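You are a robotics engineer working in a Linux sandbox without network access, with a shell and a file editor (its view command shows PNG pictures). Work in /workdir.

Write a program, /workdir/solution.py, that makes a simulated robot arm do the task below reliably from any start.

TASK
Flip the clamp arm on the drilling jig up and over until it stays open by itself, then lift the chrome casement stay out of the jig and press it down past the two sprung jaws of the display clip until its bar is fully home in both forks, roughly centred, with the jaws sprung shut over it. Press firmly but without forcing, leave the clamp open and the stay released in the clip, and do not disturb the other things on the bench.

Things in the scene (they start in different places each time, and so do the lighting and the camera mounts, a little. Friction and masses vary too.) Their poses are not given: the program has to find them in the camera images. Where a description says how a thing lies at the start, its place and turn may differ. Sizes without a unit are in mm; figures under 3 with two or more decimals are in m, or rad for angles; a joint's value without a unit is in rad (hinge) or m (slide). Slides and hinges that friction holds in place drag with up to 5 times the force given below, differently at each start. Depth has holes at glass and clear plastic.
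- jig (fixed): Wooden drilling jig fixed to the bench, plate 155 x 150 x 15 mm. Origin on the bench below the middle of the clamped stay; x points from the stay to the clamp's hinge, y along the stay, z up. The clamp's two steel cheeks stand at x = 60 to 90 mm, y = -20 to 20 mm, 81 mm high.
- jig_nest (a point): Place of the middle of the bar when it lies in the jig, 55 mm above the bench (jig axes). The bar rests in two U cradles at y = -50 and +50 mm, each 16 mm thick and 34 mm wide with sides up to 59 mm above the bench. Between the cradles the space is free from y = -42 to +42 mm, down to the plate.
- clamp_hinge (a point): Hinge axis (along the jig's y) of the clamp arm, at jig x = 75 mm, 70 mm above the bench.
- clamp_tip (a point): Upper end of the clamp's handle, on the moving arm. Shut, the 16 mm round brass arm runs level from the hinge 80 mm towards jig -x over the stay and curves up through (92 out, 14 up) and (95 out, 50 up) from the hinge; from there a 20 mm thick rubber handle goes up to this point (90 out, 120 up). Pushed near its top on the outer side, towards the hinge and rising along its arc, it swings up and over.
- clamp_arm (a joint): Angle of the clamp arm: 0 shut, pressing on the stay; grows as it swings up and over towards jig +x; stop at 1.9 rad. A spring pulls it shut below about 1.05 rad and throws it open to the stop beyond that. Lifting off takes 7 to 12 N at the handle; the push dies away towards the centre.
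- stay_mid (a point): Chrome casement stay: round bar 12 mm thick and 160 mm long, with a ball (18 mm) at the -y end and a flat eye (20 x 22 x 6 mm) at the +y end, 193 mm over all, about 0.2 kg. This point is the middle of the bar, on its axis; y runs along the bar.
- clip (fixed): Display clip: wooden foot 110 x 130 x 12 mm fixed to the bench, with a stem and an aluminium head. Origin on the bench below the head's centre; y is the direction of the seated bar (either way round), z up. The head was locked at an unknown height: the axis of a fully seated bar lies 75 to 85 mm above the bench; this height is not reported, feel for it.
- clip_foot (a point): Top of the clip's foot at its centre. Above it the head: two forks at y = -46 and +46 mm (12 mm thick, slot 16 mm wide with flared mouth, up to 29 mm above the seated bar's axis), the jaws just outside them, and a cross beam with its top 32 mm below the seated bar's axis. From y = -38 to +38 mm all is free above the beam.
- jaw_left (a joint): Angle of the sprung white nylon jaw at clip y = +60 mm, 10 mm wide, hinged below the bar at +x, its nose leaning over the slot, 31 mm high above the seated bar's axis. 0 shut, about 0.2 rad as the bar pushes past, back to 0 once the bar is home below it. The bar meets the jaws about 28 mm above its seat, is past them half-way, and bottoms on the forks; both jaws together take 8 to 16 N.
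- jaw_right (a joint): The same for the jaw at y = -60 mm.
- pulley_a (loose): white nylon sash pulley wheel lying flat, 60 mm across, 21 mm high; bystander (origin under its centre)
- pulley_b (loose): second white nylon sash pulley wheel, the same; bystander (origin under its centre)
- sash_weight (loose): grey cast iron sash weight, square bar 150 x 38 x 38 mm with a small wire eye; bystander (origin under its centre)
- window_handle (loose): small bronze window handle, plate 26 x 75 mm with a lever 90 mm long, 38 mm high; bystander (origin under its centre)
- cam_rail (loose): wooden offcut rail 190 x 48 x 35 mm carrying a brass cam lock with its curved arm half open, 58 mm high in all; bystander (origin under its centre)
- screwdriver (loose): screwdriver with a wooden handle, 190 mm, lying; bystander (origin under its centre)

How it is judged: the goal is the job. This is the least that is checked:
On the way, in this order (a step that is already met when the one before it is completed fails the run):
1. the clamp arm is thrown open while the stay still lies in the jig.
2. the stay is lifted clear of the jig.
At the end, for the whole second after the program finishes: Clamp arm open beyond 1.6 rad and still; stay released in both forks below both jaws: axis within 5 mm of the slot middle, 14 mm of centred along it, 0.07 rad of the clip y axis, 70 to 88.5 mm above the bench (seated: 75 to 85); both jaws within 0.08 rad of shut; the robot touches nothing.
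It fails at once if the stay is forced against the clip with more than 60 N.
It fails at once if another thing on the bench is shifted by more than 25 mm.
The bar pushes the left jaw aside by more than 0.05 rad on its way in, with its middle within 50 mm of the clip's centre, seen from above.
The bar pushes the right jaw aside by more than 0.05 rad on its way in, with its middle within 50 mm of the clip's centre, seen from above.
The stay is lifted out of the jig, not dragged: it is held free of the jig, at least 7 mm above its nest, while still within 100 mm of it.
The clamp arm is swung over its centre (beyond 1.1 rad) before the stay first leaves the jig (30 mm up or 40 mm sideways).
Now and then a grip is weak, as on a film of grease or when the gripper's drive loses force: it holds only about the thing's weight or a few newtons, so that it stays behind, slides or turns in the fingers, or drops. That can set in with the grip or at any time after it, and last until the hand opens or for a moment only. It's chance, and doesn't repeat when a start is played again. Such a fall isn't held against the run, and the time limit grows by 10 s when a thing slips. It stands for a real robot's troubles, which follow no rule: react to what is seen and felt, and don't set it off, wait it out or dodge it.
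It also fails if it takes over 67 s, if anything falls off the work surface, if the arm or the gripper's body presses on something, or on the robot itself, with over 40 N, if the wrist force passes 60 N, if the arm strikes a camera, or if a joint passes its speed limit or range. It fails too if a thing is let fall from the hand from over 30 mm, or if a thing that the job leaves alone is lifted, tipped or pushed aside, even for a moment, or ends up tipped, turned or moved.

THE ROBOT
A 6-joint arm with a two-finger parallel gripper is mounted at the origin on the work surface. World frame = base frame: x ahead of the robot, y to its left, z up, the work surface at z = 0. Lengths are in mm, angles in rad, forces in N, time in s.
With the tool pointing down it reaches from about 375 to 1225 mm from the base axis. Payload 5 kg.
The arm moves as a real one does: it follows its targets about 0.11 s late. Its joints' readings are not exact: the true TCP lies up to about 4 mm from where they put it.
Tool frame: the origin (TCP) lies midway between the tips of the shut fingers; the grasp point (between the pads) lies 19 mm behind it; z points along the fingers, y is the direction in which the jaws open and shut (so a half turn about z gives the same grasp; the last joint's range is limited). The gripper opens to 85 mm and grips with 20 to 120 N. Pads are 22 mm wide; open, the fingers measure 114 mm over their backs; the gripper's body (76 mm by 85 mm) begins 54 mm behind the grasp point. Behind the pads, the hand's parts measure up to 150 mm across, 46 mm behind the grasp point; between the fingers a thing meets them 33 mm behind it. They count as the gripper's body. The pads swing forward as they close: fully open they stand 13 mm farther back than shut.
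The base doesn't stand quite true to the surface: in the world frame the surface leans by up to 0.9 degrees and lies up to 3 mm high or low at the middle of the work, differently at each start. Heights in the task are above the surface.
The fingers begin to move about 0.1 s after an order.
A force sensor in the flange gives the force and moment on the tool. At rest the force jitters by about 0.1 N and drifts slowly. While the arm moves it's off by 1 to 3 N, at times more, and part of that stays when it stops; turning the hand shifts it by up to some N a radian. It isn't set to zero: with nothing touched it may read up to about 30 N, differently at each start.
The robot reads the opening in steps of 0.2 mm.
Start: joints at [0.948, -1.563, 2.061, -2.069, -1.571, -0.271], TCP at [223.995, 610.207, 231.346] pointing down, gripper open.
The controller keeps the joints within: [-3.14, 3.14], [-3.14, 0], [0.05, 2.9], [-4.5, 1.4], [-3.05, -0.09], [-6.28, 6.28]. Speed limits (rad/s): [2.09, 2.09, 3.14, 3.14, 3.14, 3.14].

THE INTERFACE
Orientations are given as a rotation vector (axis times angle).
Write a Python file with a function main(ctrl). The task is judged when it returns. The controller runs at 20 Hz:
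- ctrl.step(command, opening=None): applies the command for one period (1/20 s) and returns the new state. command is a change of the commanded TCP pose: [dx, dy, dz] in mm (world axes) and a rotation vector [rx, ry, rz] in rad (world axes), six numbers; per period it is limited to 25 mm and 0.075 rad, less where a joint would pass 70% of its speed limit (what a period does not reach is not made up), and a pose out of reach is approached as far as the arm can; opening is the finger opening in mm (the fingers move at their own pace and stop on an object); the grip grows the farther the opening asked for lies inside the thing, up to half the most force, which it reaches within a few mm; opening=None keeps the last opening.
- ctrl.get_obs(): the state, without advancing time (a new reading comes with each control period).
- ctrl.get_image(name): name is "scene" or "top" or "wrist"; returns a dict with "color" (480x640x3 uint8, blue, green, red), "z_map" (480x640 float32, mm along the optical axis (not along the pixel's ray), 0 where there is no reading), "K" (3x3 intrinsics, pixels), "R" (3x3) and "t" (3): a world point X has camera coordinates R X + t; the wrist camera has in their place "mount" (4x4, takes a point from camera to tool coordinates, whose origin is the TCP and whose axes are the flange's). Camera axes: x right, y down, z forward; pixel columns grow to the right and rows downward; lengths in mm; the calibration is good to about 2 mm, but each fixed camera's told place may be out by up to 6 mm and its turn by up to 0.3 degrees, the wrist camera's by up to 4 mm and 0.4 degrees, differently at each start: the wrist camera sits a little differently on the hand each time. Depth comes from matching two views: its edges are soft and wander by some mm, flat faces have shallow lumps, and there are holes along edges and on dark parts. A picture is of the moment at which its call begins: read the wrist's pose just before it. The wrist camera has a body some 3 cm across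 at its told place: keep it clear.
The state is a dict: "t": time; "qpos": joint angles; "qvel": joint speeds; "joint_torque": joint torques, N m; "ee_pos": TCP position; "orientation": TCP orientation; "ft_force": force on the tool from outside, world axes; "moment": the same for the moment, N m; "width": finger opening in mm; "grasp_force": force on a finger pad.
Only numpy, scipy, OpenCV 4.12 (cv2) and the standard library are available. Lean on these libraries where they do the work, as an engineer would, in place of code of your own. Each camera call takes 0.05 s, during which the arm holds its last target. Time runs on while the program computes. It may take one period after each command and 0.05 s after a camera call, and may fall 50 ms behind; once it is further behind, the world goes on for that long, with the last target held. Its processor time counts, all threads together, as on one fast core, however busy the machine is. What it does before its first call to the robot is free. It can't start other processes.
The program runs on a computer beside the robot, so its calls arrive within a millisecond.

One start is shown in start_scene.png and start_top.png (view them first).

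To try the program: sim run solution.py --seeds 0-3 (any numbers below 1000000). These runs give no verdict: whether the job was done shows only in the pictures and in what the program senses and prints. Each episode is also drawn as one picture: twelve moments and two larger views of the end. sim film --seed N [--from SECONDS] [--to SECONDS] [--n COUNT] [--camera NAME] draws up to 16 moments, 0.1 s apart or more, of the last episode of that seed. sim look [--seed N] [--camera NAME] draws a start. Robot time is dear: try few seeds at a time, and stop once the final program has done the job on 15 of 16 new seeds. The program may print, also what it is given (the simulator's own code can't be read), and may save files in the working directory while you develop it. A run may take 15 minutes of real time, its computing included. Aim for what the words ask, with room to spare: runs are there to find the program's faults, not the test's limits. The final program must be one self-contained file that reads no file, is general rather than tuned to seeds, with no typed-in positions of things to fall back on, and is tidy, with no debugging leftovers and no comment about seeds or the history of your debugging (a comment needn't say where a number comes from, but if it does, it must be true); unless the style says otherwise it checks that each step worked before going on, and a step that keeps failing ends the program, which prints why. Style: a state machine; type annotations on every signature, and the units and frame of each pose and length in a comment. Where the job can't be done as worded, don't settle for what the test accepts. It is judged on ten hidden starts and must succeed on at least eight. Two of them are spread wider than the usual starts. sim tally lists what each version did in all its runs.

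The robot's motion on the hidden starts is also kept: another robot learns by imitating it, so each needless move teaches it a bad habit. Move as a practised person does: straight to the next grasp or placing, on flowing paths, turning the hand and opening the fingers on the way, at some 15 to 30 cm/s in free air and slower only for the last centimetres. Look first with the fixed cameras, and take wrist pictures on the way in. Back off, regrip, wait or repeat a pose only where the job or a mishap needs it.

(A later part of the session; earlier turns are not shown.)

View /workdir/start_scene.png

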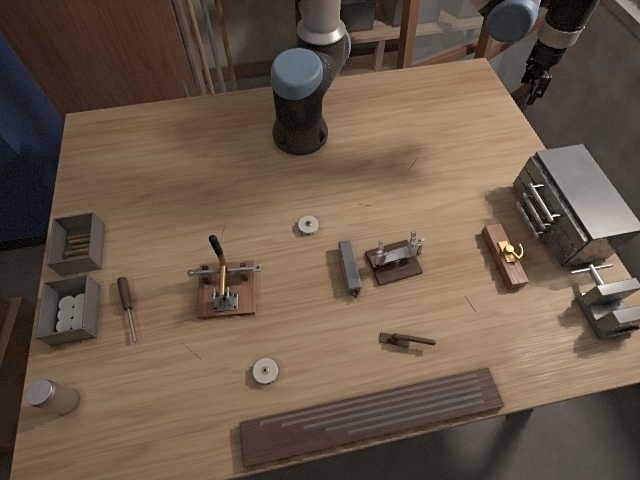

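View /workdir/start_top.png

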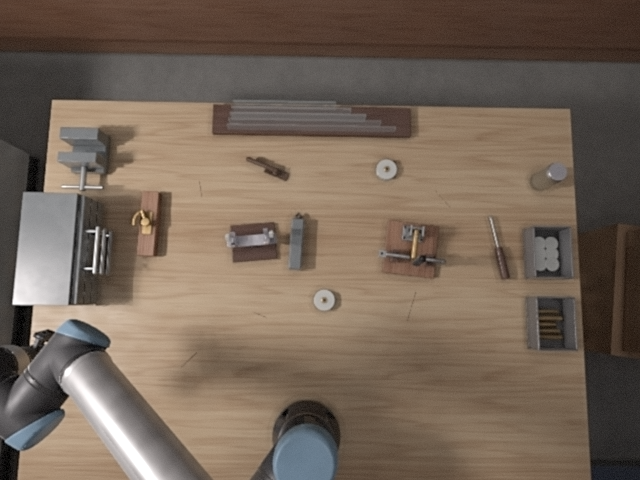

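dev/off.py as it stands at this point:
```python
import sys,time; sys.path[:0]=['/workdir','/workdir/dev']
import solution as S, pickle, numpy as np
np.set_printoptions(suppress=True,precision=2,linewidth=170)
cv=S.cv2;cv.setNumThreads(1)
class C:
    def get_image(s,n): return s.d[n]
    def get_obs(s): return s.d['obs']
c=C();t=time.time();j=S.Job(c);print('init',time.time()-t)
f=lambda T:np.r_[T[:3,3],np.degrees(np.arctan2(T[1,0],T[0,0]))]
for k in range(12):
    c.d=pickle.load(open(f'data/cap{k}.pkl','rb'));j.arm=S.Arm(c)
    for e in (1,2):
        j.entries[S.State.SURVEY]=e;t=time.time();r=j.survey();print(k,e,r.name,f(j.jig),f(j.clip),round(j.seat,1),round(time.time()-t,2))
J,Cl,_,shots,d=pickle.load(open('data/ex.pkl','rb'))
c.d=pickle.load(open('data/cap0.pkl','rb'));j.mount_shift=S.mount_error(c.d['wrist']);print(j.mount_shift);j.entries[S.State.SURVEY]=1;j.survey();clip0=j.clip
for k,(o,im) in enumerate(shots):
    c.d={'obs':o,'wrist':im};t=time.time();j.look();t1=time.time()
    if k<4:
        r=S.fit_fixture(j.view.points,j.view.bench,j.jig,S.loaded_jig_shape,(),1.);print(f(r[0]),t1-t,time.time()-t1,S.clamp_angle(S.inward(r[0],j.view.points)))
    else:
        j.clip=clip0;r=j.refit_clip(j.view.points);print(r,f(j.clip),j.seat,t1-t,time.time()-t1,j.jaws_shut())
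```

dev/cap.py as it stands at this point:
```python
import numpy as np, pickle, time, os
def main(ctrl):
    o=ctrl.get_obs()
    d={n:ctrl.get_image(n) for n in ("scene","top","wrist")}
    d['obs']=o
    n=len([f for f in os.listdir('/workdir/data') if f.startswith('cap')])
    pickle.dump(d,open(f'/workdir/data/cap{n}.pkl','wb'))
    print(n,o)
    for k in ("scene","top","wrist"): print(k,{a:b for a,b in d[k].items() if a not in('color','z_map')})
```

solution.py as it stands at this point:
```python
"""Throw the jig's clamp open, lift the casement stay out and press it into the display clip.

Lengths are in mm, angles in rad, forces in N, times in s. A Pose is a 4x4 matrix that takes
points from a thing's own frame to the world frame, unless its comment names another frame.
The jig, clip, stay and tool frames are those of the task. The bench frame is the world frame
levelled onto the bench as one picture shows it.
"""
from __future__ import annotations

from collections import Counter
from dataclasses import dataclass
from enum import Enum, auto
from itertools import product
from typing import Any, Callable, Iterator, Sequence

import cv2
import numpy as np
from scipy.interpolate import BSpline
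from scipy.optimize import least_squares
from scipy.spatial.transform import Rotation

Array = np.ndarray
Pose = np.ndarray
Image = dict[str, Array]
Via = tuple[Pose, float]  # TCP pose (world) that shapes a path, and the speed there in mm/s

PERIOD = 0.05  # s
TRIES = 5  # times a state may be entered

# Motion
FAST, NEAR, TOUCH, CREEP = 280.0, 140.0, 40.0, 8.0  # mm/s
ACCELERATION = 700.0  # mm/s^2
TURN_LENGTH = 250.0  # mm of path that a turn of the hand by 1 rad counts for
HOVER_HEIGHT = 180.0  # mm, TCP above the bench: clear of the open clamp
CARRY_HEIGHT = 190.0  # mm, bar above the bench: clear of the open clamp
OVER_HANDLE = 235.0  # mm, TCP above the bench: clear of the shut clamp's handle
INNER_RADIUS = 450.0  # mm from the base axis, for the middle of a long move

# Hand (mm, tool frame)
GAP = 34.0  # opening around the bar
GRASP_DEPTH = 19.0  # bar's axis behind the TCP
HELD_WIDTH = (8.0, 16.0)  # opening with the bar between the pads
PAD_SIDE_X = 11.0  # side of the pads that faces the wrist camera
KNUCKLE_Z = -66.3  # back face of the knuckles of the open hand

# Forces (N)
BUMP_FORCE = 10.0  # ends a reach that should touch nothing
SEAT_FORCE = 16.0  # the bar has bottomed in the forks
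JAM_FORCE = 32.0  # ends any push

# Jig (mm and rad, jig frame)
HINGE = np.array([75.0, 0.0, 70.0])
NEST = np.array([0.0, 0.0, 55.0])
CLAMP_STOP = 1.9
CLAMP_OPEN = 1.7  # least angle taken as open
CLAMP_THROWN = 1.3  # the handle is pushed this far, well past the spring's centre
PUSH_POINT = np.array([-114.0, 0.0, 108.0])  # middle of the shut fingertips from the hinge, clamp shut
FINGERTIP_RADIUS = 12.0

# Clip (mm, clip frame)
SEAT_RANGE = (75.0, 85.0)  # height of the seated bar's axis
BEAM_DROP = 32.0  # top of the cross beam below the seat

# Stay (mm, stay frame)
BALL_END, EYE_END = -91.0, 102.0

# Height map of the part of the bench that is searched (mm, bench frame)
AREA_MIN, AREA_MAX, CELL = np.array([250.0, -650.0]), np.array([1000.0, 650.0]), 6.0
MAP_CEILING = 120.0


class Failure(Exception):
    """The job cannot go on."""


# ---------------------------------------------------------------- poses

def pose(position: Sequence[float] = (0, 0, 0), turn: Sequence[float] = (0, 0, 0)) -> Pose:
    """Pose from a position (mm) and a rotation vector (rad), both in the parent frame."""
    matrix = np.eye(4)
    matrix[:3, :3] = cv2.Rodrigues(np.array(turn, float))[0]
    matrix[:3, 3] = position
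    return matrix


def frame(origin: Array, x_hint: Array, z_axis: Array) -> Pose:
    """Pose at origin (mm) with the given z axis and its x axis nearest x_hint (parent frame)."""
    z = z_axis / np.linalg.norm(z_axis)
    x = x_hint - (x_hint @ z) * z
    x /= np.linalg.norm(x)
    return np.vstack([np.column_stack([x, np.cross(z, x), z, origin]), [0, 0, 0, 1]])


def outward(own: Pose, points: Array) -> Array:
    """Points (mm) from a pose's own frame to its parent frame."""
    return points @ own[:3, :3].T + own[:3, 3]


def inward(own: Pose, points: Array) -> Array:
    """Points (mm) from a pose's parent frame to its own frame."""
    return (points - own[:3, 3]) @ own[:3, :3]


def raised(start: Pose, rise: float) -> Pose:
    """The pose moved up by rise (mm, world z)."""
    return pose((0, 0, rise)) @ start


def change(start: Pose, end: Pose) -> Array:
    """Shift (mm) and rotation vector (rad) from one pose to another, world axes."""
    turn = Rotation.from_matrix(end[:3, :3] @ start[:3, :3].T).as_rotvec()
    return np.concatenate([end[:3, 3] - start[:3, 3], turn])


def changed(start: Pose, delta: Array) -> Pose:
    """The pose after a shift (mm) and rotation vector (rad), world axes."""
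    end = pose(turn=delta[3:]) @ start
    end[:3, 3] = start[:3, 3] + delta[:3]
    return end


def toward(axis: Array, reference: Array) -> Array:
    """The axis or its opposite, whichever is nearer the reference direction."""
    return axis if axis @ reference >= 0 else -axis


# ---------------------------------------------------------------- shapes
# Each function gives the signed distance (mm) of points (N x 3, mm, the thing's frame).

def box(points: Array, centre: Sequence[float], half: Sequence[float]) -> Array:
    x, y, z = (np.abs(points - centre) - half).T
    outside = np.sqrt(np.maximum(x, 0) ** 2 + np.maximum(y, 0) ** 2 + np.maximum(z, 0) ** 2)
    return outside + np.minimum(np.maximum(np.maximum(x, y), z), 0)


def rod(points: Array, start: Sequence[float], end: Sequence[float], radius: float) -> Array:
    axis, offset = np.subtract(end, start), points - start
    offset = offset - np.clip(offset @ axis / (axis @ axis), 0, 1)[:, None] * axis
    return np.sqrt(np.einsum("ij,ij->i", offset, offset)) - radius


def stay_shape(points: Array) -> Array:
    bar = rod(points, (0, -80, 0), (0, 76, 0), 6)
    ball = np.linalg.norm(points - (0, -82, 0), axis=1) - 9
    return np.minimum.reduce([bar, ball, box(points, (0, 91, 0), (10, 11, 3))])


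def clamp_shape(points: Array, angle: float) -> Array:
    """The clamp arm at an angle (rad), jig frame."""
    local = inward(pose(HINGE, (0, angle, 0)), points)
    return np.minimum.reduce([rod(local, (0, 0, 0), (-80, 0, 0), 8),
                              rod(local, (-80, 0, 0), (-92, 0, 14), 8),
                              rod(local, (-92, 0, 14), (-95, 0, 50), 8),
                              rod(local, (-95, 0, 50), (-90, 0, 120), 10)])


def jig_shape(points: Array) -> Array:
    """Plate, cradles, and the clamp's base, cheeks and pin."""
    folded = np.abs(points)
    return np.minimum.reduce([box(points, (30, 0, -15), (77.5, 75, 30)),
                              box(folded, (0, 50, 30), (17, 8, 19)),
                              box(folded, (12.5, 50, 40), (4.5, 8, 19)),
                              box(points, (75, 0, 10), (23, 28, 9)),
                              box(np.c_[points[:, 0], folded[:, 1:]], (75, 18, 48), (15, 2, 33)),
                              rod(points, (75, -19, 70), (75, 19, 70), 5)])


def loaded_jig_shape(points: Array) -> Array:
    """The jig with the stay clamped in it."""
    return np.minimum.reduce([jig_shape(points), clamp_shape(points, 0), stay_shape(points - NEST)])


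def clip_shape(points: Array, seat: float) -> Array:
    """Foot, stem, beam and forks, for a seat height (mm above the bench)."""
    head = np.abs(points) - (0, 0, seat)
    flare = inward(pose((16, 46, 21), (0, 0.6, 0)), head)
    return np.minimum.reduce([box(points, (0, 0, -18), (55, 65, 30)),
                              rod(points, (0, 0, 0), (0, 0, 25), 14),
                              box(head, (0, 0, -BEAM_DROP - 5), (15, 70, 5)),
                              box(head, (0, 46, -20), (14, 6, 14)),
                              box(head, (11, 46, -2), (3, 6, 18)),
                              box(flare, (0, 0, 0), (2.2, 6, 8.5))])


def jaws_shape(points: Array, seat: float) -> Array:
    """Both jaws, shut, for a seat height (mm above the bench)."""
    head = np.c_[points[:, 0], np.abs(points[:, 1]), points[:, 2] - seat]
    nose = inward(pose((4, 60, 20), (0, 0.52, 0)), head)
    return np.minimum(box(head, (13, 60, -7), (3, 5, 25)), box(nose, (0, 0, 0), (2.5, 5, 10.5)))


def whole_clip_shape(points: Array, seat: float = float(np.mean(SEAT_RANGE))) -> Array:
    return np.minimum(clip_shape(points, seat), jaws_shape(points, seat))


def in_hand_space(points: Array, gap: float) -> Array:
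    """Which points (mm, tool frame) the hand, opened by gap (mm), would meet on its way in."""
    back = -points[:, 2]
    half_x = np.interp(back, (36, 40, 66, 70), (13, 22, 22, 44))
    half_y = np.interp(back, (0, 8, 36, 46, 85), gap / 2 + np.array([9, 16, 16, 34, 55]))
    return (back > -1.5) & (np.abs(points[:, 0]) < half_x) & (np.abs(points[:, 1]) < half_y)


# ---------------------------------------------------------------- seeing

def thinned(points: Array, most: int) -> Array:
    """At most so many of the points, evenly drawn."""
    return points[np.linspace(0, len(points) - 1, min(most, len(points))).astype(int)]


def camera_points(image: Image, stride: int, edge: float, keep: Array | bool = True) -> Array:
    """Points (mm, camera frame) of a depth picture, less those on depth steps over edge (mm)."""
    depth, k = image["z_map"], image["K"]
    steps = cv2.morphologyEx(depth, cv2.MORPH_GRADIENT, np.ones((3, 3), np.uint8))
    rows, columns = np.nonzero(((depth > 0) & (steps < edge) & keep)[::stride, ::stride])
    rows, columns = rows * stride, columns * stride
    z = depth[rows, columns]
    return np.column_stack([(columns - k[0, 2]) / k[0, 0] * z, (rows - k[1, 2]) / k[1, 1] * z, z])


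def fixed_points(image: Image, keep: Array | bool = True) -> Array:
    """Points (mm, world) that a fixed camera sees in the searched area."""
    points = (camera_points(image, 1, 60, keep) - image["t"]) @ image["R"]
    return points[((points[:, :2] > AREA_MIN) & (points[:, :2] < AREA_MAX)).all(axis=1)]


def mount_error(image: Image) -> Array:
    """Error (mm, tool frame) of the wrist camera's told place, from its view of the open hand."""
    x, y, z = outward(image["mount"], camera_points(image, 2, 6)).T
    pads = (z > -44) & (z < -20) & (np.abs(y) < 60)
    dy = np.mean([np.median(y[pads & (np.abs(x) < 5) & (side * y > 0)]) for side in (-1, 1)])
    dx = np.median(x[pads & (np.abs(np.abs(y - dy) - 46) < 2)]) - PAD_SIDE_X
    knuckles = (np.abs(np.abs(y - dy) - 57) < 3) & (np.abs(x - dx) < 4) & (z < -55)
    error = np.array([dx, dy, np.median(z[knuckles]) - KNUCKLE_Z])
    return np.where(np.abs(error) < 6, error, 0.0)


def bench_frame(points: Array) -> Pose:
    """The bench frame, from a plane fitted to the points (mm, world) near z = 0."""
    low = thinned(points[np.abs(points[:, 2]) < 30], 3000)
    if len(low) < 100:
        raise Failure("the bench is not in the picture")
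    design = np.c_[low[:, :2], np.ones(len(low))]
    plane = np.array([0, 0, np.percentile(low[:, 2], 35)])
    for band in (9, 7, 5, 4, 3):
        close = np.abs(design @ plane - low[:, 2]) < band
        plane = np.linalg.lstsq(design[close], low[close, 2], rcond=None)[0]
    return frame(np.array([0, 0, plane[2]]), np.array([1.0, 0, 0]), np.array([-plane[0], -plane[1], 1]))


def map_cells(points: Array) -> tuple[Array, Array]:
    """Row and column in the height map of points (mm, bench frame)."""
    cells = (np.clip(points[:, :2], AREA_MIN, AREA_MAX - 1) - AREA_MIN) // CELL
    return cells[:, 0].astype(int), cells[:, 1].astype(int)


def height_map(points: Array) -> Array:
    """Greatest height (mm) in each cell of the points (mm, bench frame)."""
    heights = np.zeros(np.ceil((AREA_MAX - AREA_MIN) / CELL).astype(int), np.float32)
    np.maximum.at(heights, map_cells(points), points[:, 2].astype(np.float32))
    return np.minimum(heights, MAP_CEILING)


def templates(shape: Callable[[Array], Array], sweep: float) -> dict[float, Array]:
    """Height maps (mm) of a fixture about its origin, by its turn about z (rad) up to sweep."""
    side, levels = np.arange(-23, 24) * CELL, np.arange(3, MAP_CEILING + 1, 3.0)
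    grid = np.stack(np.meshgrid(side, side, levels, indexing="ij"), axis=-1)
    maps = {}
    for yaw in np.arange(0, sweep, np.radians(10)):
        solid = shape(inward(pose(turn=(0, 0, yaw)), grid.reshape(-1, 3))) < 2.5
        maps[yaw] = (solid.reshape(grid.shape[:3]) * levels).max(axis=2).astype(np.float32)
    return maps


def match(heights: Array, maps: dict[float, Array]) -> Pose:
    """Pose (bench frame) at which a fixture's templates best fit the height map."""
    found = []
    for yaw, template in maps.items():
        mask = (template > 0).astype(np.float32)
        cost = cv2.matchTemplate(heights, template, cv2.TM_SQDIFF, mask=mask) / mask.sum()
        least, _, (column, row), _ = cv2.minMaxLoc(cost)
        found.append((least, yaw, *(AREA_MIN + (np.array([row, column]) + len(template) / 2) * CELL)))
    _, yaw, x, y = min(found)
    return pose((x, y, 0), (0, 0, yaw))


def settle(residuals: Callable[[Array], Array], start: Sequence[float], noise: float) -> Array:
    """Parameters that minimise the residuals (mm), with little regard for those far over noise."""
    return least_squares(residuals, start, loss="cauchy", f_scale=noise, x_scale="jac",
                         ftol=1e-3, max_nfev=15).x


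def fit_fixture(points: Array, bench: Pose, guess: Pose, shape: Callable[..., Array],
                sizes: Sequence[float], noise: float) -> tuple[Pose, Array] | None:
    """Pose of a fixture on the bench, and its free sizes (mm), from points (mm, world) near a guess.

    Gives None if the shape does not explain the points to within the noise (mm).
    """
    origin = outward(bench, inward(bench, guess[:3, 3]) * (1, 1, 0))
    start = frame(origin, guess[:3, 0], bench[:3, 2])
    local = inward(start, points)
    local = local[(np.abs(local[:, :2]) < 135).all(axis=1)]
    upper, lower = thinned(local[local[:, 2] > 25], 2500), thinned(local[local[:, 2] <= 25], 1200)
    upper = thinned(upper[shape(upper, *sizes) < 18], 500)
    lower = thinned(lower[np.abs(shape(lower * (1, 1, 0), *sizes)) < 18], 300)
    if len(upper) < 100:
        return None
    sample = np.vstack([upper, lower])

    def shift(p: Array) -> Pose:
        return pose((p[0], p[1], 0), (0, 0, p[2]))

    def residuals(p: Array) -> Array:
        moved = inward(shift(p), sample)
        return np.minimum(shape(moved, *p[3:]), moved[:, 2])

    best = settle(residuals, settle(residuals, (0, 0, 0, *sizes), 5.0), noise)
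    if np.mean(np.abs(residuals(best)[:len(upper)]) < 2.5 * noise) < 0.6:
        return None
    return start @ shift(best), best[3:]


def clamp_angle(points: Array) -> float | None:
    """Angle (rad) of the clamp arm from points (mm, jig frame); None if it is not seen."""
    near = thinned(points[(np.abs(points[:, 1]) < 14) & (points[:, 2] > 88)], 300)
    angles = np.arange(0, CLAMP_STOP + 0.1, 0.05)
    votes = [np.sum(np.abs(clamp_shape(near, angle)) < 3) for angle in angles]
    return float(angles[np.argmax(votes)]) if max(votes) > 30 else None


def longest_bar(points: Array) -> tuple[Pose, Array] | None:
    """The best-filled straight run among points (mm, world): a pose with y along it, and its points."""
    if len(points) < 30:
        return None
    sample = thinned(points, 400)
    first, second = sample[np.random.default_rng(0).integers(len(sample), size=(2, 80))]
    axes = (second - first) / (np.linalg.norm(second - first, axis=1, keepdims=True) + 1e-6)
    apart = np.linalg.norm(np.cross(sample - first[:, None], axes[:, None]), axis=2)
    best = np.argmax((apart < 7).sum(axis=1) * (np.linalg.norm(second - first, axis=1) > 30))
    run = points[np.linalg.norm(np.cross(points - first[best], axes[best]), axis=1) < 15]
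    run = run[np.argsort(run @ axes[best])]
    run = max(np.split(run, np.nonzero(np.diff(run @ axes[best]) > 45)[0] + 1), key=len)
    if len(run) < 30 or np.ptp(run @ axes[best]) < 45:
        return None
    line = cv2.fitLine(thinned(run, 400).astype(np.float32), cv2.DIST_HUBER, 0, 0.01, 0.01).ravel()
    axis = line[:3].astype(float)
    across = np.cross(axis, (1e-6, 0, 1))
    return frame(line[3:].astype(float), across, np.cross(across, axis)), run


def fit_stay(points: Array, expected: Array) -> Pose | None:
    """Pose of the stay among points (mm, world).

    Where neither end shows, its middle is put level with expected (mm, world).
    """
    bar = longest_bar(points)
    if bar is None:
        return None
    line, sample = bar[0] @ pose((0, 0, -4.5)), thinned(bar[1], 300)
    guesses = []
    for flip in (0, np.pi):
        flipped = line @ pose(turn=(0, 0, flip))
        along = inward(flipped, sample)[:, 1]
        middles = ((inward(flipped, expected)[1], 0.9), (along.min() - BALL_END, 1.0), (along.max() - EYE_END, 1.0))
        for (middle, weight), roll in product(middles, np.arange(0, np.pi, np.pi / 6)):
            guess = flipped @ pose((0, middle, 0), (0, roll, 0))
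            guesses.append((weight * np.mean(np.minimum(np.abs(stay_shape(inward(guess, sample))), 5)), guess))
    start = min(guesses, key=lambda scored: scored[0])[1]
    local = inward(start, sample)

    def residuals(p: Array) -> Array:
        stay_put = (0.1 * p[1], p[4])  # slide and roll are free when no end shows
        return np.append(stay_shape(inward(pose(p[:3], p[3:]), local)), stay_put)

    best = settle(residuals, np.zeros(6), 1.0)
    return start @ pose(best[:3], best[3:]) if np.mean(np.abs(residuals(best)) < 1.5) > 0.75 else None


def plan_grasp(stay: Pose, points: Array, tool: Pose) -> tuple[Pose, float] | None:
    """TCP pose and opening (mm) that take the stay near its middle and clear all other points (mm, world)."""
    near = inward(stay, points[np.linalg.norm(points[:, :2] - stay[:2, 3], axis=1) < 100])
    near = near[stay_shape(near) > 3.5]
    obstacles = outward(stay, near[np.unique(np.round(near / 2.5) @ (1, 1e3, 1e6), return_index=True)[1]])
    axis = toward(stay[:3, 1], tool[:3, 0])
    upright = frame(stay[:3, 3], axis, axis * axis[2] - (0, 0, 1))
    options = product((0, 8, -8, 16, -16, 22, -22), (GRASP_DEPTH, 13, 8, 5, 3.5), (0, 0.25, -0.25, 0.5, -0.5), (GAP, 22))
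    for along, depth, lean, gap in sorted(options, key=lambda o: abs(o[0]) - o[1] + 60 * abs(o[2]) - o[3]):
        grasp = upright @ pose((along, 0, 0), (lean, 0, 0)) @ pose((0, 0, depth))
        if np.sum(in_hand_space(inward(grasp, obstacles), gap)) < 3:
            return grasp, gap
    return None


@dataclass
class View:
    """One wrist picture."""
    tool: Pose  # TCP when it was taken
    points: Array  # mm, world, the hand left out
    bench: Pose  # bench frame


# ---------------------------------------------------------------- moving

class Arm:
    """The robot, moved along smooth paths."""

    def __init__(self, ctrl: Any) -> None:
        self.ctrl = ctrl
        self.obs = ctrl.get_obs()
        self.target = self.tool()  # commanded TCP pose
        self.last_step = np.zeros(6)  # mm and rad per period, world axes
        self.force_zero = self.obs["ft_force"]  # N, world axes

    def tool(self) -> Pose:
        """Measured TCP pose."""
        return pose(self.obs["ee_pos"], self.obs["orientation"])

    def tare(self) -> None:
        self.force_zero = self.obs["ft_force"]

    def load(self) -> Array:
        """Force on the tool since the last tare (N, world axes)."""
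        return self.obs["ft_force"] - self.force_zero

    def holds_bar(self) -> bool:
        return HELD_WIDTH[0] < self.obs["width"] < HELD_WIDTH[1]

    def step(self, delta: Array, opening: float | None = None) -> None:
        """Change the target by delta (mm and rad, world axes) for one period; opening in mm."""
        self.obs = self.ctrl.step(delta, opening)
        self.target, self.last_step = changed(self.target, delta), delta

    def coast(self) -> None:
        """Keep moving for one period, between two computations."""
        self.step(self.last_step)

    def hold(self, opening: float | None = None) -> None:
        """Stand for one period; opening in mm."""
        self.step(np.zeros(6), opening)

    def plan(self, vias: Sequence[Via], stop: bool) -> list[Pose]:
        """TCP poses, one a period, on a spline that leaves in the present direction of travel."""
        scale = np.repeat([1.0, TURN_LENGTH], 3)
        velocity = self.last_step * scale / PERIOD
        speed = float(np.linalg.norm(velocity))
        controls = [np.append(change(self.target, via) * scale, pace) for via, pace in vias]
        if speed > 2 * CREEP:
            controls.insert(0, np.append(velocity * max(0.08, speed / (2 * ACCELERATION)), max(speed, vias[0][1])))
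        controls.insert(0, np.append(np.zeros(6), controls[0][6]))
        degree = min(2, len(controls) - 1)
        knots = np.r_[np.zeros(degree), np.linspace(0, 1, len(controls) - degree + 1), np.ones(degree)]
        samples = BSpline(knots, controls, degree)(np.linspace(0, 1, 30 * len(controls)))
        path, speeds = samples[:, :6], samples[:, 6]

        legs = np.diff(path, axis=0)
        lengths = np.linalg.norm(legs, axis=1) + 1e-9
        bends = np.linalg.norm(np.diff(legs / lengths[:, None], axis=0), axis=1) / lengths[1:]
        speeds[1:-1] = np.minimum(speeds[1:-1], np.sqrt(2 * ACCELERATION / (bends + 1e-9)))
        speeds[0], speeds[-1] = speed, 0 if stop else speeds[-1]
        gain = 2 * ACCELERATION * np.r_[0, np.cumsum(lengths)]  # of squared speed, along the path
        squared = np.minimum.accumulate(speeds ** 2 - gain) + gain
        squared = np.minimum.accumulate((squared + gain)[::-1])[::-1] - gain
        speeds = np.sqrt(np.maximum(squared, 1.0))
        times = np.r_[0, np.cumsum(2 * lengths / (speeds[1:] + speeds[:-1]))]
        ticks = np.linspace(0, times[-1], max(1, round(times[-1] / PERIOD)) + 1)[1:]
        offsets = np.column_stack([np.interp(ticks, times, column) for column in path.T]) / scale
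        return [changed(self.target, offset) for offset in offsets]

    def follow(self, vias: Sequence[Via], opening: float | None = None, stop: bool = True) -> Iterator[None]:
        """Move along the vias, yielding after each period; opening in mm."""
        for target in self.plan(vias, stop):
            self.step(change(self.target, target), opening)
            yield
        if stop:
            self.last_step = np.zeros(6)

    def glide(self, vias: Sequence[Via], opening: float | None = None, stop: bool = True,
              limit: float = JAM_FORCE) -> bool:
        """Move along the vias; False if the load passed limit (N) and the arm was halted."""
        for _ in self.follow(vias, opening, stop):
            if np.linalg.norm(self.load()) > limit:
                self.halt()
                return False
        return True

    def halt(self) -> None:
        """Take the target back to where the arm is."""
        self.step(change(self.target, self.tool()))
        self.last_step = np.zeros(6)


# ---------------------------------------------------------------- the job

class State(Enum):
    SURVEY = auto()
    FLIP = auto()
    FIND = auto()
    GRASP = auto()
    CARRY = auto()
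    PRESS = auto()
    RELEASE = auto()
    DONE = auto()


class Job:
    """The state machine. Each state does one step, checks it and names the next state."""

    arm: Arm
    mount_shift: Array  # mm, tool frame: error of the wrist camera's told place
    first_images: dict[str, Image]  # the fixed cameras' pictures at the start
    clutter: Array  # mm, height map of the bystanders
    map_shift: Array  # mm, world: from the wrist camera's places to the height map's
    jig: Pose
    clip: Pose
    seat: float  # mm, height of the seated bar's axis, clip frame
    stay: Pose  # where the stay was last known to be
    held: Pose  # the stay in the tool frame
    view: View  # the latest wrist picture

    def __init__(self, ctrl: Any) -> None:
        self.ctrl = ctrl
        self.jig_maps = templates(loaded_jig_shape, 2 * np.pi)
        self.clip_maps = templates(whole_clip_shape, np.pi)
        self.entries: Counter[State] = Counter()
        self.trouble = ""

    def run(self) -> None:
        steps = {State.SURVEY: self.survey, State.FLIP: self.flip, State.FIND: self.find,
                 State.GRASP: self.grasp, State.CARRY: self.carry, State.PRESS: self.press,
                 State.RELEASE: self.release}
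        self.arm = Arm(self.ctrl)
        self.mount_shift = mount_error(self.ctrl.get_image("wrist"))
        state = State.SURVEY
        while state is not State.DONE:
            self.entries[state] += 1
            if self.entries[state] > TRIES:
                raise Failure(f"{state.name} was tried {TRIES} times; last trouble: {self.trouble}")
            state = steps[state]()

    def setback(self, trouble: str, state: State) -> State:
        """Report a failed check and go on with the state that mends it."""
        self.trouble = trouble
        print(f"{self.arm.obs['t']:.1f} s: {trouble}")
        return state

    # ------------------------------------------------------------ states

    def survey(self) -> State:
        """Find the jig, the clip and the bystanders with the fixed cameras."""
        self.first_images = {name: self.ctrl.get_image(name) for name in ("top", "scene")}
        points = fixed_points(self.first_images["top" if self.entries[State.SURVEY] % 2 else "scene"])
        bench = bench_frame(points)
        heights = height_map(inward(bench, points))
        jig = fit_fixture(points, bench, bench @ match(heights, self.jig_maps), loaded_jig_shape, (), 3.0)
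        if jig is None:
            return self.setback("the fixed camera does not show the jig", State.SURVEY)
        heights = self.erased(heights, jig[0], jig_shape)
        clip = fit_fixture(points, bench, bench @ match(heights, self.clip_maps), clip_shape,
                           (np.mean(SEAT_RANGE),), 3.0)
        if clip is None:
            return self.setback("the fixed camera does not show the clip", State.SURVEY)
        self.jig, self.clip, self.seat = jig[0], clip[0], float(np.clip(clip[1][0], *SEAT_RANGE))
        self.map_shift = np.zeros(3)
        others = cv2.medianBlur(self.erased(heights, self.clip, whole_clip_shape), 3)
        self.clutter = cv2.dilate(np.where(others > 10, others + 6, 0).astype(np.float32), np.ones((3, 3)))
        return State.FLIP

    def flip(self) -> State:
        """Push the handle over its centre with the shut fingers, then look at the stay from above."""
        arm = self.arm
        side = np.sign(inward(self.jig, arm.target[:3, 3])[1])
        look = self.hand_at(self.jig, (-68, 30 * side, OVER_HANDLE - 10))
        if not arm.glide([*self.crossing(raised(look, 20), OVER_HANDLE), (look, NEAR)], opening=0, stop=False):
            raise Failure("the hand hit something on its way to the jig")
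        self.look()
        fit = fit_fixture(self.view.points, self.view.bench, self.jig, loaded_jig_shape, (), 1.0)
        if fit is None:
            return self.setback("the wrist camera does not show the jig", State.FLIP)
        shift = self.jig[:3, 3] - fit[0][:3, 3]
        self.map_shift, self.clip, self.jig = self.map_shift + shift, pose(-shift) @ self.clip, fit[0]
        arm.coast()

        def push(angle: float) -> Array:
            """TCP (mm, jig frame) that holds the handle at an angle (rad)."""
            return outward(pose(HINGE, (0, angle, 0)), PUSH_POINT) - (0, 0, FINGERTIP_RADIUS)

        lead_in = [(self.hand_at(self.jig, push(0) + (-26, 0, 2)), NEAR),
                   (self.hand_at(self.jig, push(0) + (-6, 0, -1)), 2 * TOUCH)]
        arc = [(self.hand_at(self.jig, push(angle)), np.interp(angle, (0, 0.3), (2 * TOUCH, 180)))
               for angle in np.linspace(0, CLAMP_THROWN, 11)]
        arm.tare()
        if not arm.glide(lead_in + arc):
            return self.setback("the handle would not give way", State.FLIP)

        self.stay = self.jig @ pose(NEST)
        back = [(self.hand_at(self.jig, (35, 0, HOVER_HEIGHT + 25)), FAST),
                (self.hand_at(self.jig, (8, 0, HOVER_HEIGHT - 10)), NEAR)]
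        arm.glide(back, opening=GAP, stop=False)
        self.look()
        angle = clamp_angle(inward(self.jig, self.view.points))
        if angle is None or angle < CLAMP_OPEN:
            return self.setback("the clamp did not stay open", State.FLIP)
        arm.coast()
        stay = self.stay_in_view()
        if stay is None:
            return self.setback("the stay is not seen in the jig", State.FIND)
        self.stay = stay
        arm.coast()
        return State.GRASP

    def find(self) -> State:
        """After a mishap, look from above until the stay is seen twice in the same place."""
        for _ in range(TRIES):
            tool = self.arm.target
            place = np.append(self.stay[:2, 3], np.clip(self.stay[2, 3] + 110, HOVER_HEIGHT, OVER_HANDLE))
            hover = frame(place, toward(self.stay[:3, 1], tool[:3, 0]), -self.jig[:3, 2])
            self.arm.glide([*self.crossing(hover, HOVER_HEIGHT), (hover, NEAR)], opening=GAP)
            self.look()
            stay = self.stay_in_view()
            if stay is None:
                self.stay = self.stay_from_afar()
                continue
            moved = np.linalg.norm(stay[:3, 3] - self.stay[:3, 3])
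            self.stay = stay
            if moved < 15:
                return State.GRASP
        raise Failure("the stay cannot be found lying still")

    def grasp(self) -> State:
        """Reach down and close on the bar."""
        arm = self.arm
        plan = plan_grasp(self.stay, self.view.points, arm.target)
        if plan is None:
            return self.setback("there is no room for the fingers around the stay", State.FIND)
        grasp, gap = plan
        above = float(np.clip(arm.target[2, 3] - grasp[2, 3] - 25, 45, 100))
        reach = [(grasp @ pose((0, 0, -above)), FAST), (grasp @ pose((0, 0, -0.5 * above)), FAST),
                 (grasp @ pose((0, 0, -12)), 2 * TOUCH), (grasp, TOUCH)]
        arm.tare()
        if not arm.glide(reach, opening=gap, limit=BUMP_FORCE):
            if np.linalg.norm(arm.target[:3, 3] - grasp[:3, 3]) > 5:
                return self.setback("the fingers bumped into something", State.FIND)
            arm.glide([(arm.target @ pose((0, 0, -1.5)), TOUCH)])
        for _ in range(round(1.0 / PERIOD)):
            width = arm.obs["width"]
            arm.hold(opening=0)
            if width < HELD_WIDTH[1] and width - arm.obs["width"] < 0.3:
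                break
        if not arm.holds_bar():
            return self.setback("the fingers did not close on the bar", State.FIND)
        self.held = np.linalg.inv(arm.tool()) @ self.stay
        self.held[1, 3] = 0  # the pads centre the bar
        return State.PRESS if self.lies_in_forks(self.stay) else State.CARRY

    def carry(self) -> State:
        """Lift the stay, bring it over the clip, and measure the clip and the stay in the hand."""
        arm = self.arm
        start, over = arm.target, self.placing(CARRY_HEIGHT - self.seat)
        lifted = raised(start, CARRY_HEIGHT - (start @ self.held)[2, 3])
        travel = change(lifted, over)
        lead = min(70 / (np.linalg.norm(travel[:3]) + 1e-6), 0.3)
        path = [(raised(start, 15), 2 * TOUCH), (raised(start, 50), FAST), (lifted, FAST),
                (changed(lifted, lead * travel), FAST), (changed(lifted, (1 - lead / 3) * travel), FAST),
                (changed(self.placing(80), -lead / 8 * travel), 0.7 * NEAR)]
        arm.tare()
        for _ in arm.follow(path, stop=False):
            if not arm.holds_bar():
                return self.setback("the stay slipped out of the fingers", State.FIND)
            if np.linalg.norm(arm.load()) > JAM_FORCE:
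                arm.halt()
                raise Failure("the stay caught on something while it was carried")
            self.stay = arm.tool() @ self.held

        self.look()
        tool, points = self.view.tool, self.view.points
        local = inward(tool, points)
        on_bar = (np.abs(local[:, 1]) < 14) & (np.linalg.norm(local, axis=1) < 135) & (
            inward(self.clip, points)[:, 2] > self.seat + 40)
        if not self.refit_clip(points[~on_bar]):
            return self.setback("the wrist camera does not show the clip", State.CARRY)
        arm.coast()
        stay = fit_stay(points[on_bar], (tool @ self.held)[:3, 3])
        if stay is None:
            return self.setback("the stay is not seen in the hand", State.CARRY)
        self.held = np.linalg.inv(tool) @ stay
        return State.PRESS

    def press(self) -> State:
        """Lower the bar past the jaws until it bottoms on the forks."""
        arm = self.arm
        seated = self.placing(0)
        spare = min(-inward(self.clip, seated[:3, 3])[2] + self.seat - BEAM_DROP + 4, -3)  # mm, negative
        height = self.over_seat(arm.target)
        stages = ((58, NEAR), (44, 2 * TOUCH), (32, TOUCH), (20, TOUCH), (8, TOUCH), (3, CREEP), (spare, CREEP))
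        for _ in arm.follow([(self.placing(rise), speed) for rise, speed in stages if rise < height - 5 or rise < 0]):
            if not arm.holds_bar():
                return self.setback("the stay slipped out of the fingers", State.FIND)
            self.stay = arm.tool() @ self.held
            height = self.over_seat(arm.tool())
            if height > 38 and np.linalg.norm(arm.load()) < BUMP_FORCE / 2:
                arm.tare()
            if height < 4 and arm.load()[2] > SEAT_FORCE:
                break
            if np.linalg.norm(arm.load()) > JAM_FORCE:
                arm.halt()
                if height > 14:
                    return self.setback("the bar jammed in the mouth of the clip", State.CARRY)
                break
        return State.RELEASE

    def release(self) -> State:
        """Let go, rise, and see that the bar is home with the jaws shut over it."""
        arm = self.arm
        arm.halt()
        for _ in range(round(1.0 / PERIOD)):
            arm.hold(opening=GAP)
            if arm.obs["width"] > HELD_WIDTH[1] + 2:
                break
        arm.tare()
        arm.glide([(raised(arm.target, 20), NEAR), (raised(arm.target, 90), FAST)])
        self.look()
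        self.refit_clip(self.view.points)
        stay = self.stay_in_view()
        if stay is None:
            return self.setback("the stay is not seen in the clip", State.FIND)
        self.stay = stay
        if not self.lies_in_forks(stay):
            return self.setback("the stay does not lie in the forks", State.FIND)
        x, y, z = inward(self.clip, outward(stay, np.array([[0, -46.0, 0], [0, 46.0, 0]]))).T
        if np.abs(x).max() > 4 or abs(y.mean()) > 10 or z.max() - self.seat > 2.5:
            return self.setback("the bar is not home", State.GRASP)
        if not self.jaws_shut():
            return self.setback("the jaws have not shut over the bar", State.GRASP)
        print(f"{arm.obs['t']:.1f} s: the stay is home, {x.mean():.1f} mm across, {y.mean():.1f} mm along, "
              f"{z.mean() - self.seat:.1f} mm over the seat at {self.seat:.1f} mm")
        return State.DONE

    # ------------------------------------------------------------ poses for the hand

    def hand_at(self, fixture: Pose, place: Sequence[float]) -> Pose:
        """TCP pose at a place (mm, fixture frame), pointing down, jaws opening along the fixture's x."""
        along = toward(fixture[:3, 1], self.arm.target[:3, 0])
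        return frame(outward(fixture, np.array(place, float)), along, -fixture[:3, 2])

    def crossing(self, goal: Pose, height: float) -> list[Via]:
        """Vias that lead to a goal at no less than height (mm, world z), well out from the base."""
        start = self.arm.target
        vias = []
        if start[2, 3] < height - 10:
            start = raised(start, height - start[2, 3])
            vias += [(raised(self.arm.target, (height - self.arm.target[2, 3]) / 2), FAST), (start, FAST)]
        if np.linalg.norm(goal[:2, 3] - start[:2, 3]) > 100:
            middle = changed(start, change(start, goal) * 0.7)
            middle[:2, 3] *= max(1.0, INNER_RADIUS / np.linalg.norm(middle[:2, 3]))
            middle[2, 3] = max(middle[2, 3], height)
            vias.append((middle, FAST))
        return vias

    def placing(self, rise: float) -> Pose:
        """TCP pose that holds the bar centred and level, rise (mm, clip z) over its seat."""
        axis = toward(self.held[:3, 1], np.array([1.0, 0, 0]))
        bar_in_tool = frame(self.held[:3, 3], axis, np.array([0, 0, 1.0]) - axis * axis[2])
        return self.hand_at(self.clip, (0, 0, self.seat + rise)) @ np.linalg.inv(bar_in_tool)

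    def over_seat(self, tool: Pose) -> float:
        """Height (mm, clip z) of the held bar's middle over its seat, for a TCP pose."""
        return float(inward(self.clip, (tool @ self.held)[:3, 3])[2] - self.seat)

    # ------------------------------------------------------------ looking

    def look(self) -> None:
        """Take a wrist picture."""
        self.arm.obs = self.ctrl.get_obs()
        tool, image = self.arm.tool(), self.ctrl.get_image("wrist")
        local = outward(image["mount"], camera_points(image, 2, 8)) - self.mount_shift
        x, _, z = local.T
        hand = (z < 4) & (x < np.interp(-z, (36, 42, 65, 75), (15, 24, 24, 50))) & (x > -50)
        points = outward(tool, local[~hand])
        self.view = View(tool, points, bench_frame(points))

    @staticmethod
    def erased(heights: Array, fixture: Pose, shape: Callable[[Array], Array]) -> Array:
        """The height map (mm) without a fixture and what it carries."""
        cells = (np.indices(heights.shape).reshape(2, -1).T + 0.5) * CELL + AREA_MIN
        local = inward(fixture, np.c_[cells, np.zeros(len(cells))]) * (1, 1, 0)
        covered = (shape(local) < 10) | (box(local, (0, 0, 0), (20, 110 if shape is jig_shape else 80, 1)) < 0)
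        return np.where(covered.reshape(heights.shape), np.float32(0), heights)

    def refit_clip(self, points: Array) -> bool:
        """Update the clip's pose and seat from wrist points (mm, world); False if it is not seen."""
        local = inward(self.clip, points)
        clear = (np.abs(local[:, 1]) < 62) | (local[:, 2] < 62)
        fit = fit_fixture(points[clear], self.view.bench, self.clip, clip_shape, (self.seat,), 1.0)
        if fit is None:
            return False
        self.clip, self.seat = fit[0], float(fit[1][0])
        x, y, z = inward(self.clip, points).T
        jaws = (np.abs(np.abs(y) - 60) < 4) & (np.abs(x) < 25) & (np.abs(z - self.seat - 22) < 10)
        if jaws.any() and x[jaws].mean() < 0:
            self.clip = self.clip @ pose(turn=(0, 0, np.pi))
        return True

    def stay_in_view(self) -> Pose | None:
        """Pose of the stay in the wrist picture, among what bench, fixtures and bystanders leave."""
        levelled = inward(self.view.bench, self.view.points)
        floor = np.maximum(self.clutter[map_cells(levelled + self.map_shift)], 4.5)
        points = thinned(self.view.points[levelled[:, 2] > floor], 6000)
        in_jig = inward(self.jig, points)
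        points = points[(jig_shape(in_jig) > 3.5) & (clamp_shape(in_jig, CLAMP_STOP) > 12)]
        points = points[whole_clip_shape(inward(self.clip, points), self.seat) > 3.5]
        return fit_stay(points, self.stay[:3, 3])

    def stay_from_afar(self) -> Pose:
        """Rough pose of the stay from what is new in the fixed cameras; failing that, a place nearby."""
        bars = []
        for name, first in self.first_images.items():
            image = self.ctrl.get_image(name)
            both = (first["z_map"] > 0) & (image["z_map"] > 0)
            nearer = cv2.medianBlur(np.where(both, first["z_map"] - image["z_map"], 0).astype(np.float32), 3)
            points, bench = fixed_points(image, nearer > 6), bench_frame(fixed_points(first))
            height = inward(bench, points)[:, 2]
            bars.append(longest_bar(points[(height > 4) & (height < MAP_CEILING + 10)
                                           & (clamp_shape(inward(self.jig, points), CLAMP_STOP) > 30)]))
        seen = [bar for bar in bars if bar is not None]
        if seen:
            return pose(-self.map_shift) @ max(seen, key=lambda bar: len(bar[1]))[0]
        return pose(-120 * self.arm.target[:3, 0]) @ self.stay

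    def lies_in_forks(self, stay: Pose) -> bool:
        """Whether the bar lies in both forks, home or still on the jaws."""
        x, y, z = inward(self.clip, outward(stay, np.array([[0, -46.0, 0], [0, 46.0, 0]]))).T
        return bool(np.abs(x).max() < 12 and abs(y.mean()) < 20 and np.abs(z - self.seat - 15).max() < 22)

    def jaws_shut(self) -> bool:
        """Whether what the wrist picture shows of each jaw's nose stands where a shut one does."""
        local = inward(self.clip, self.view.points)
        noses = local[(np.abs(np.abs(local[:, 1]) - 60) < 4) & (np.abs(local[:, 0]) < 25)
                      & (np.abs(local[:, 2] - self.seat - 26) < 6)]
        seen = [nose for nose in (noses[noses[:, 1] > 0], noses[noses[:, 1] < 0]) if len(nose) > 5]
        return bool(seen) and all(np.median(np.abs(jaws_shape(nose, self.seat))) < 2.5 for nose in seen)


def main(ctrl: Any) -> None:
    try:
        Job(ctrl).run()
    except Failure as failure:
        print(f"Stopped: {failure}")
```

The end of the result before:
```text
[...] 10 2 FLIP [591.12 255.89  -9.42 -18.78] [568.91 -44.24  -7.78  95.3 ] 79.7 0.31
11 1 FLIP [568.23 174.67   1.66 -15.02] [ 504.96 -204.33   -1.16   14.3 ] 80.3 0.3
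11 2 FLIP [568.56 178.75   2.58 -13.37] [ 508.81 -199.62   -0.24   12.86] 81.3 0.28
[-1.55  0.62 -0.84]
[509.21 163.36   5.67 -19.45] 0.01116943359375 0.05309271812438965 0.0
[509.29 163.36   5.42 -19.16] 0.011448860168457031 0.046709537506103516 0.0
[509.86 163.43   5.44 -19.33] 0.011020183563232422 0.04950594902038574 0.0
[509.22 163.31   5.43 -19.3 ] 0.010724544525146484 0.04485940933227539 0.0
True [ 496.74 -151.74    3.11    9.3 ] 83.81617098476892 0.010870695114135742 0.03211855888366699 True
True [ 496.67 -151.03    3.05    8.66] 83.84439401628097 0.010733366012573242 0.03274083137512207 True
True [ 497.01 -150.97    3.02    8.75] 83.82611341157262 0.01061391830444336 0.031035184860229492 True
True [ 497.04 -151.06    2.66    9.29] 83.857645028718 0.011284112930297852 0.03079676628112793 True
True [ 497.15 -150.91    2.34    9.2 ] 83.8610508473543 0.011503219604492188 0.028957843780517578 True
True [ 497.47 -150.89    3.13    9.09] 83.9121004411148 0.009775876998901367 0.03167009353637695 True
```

```bash
cd /workdir; python3 - <<'E'
s=open('solution.py').read()
def rep(a,b):
    global s
    assert s.count(a)==1,a
    s=s.replace(a,b)
rep('''def match(heights: Array, maps: dict[float, Array]) -> Pose:
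    """Pose (bench frame) at which a fixture's templates best fit the height map."""
    found = []
    for yaw, template in maps.items():
        mask = (template > 0).astype(np.float32)
        cost = cv2.matchTemplate(heights, template, cv2.TM_SQDIFF, mask=mask) / mask.sum()
''','''def relief(heights: Array) -> Array:
    """A height map (mm), softened, with a bonus on what stands taller than any bystander."""
    return cv2.GaussianBlur((heights + 150 * (heights > 70)).astype(np.float32), (0, 0), 1.0)


def match(heights: Array, maps: dict[float, Array]) -> Pose:
    """Pose (bench frame) at which a fixture's templates best fit the height map."""
    found, scene = [], relief(heights)
    for yaw, template in maps.items():
        mask = (template > 0).astype(np.float32)
        cost = cv2.matchTemplate(scene, relief(template), cv2.TM_SQDIFF, mask=mask) / mask.sum()
''')
i=s.index('    @staticmethod\n    def erased');k=s.index('    def refit_clip')
s=s[:i]+s[k:]
rep('''def templates(''','''def erased(heights: Array, fixture: Pose, outline: Array) -> Array:
    """The height map (mm) with a fixture's outline (mm, its own frame) wiped out."""
    corners = (outward(fixture, np.c_[outline, np.zeros(len(outline))])[:, :2] - AREA_MIN) // CELL
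    return cv2.fillPoly(heights.copy(), [corners[:, ::-1].astype(np.int32)], 0)


def templates(''')
rep('self.erased(heights, jig[0], jig_shape)','erased(heights, jig[0], JIG_OUTLINE)')
rep('self.erased(heights, self.clip, whole_clip_shape)','erased(heights, self.clip, CLIP_OUTLINE)')
rep('''CLAMP_STOP = 1.9
''','''JIG_OUTLINE = np.array([(-55, -83), (-20, -83), (-20, -105), (20, -105), (20, -83), (115, -83),
                        (115, 83), (20, 83), (20, 113), (-20, 113), (-20, 83), (-55, 83)])
CLAMP_STOP = 1.9
''')
rep('''BEAM_DROP = 32.0''','''CLIP_OUTLINE = np.array([(-62, -77), (62, -77), (62, 77), (-62, 77)])
BEAM_DROP = 32.0''')
rep('''    if np.mean(np.abs(residuals(best)[:len(upper)]) < 2.5 * noise) < 0.6:
''','''    explained = np.abs(residuals(best)[:len(upper)]) < 2.5 * noise
    if explained.mean() < 0.6 or np.sum(upper[explained, 2] > BYSTANDER_HEIGHT) < 20:
''')
rep('(heights > 70)','(heights > BYSTANDER_HEIGHT)')
rep('MAP_CEILING = 120.0\n','MAP_CEILING = 120.0\nBYSTANDER_HEIGHT = 70.0  # no bystander reaches this; parts of both fixtures do\n')
open('solution.py','w').write(s)
E
OMP_NUM_THREADS=1 python3 dev/off.py
cat > dev/trace.py <<'E'
import sys,pickle,os,time; sys.path[:0]=['/workdir']
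import numpy as np, solution as S
class W:
    def __init__(s,c): s.c=c;s.log=[];s.ims=[];s.ev=[]
    def get_obs(s): return s.c.get_obs()
    def step(s,d,op=None):
        o=s.c.step(d,op);s.log.append((np.array(d),op,o));return o
    def get_image(s,n):
        o=s.c.get_obs();im=s.c.get_image(n);s.ims.append((n,o,im));return im
def main(ctrl):
    w=W(ctrl);j=S.Job(w)
    for n in 'survey flip find grasp carry press release'.split():
        def mk(f,n):
            def g():
                t=j.arm.obs['t'];r=f();w.ev.append((n,t,len(w.log),{k:np.copy(getattr(j,k)) for k in('jig','clip','seat','stay','held','map_shift') if hasattr(j,k)}));return r
            return g
        setattr(j,n,mk(getattr(j,n),n))
    try: j.run()
    except S.Failure as e: print('Stopped',e)
    finally:
        n=len([f for f in os.listdir('/workdir/data') if f.startswith('tr')])
        print('trace',n,' '.join(f'{e[0]}@{e[1]:.1f}' for e in w.ev))
        pickle.dump((w.log,w.ims,w.ev),open(f'/workdir/data/tr{n}.pkl','wb'))
E
```

```text
init 2.8267433643341064
0 1 FLIP [514.29 167.57  10.8  -19.08] [ 501.19 -144.55    7.92    8.16] 83.4 0.35
0 2 FLIP [503.11 166.8   10.69 -19.83] [ 492.52 -145.45    7.01    8.74] 83.3 0.33
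1 1 FLIP [ 577.36 -235.93   -0.12    2.34] [589.77  88.44   0.39 164.66] 78.4 0.33
1 2 FLIP [ 575.53 -232.6    -4.06    3.51] [590.45  93.08  -2.95 167.47] 79.1 0.34
2 1 FLIP [567.34 155.32   3.39 -16.26] [ 481.85 -288.92   -1.55  161.69] 79.0 0.34
2 2 FLIP [556.55 162.12   0.39 -16.65] [ 472.9  -280.96   -6.13  162.51] 79.1 0.36
3 1 FLIP [543.12 135.81  -3.58 -18.06] [ 655.24 -126.87   -4.45  168.92] 78.3 0.28
3 2 FLIP [535.23 131.96   8.24 -17.13] [ 649.96 -129.02    7.7   167.83] 79.6 0.24
4 1 FLIP [ 451.88 -126.51    0.98   19.74] [531.81 316.28   1.09 174.82] 78.7 0.25
4 2 FLIP [ 461.71 -136.32   -1.27   18.3 ] [539.65 305.7   -2.05  -4.82] 78.4 0.31
5 1 FLIP [ 452.94 -147.59   -6.85   -9.53] [563.66 172.83  -2.9  163.87] 78.1 0.23
5 2 FLIP [ 450.35 -151.13    0.02   -8.99] [562.85 165.33   2.86 163.05] 78.8 0.3
6 1 FLIP [ 553.78 -124.17   -1.5   -10.54] [557.42 243.18   2.77  12.51] 77.3 0.33
6 2 FLIP [ 545.53 -117.78    3.2   -11.49] [552.42 248.03   7.9   12.09] 77.6 0.32
7 1 FLIP [476.49 263.62   1.89  -5.04] [ 458.15 -155.98    1.98  172.86] 75.2 0.32
7 2 FLIP [478.09 264.19   7.42  -5.23] [ 464.52 -152.41    5.49   -6.94] 75.0 0.33
8 1 FLIP [429.   216.06   6.5   11.71] [ 624.66 -268.8     6.59  173.58] 75.9 0.32
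8 2 FLIP [432.07 216.58  -5.09  11.57] [ 632.62 -266.51   -3.58   -5.39] 76.6 0.32
9 1 FLIP [462.92 -70.79  -1.57  10.04] [534.47 124.05  -3.27  17.01] 75.0 0.29
9 2 FLIP [448.95 -68.15  -0.08  11.09] [522.63 123.22  -0.88  16.53] 75.0 0.31
10 1 FLIP [592.66 258.71  -1.98 -20.55] [ 380.17 -256.71    0.38  164.2 ] 82.4 0.3
10 2 FLIP [591.12 255.89  -9.42 -18.78] [ 380.86 -262.81   -6.99  165.91] 81.9 0.34
11 1 FLIP [568.23 174.67   1.66 -15.02] [ 505.06 -204.25   -1.16   14.34] 80.3 0.33
11 2 FLIP [568.56 178.75   2.58 -13.37] [ 508.81 -199.62   -0.24   12.86] 81.3 0.33
[-1.55  0.62 -0.84]
[509.21 163.36   5.67 -19.45] 0.012220144271850586 0.0615234375 0.0
[509.29 163.36   5.42 -19.16] 0.013416290283203125 0.0549473762512207 0.0
[509.86 163.43   5.44 -19.33] 0.011737585067749023 0.05886411666870117 0.0
[509.22 163.31   5.43 -19.3 ] 0.012020111083984375 0.05353546142578125 0.0
True [ 496.74 -151.74    3.11    9.3 ] 83.81617098476892 0.011990547180175781 0.036818742752075195 True
True [ 496.67 -151.03    3.05    8.66] 83.84439401628097 0.011033773422241211 0.0381925106048584 True
True [ 497.01 -150.97    3.02    8.75] 83.82611341157262 0.011934757232666016 0.035466909408569336 True
True [ 497.04 -151.06    2.66    9.29] 83.857645028718 0.01251077651977539 0.03626418113708496 True
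True [ 497.15 -150.91    2.34    9.2 ] 83.8610508473543 0.012528419494628906 0.03380894660949707 True
True [ 497.47 -150.89    3.13    9.09] 83.9121004411148 0.011884689331054688 0.03990578651428223 True
```

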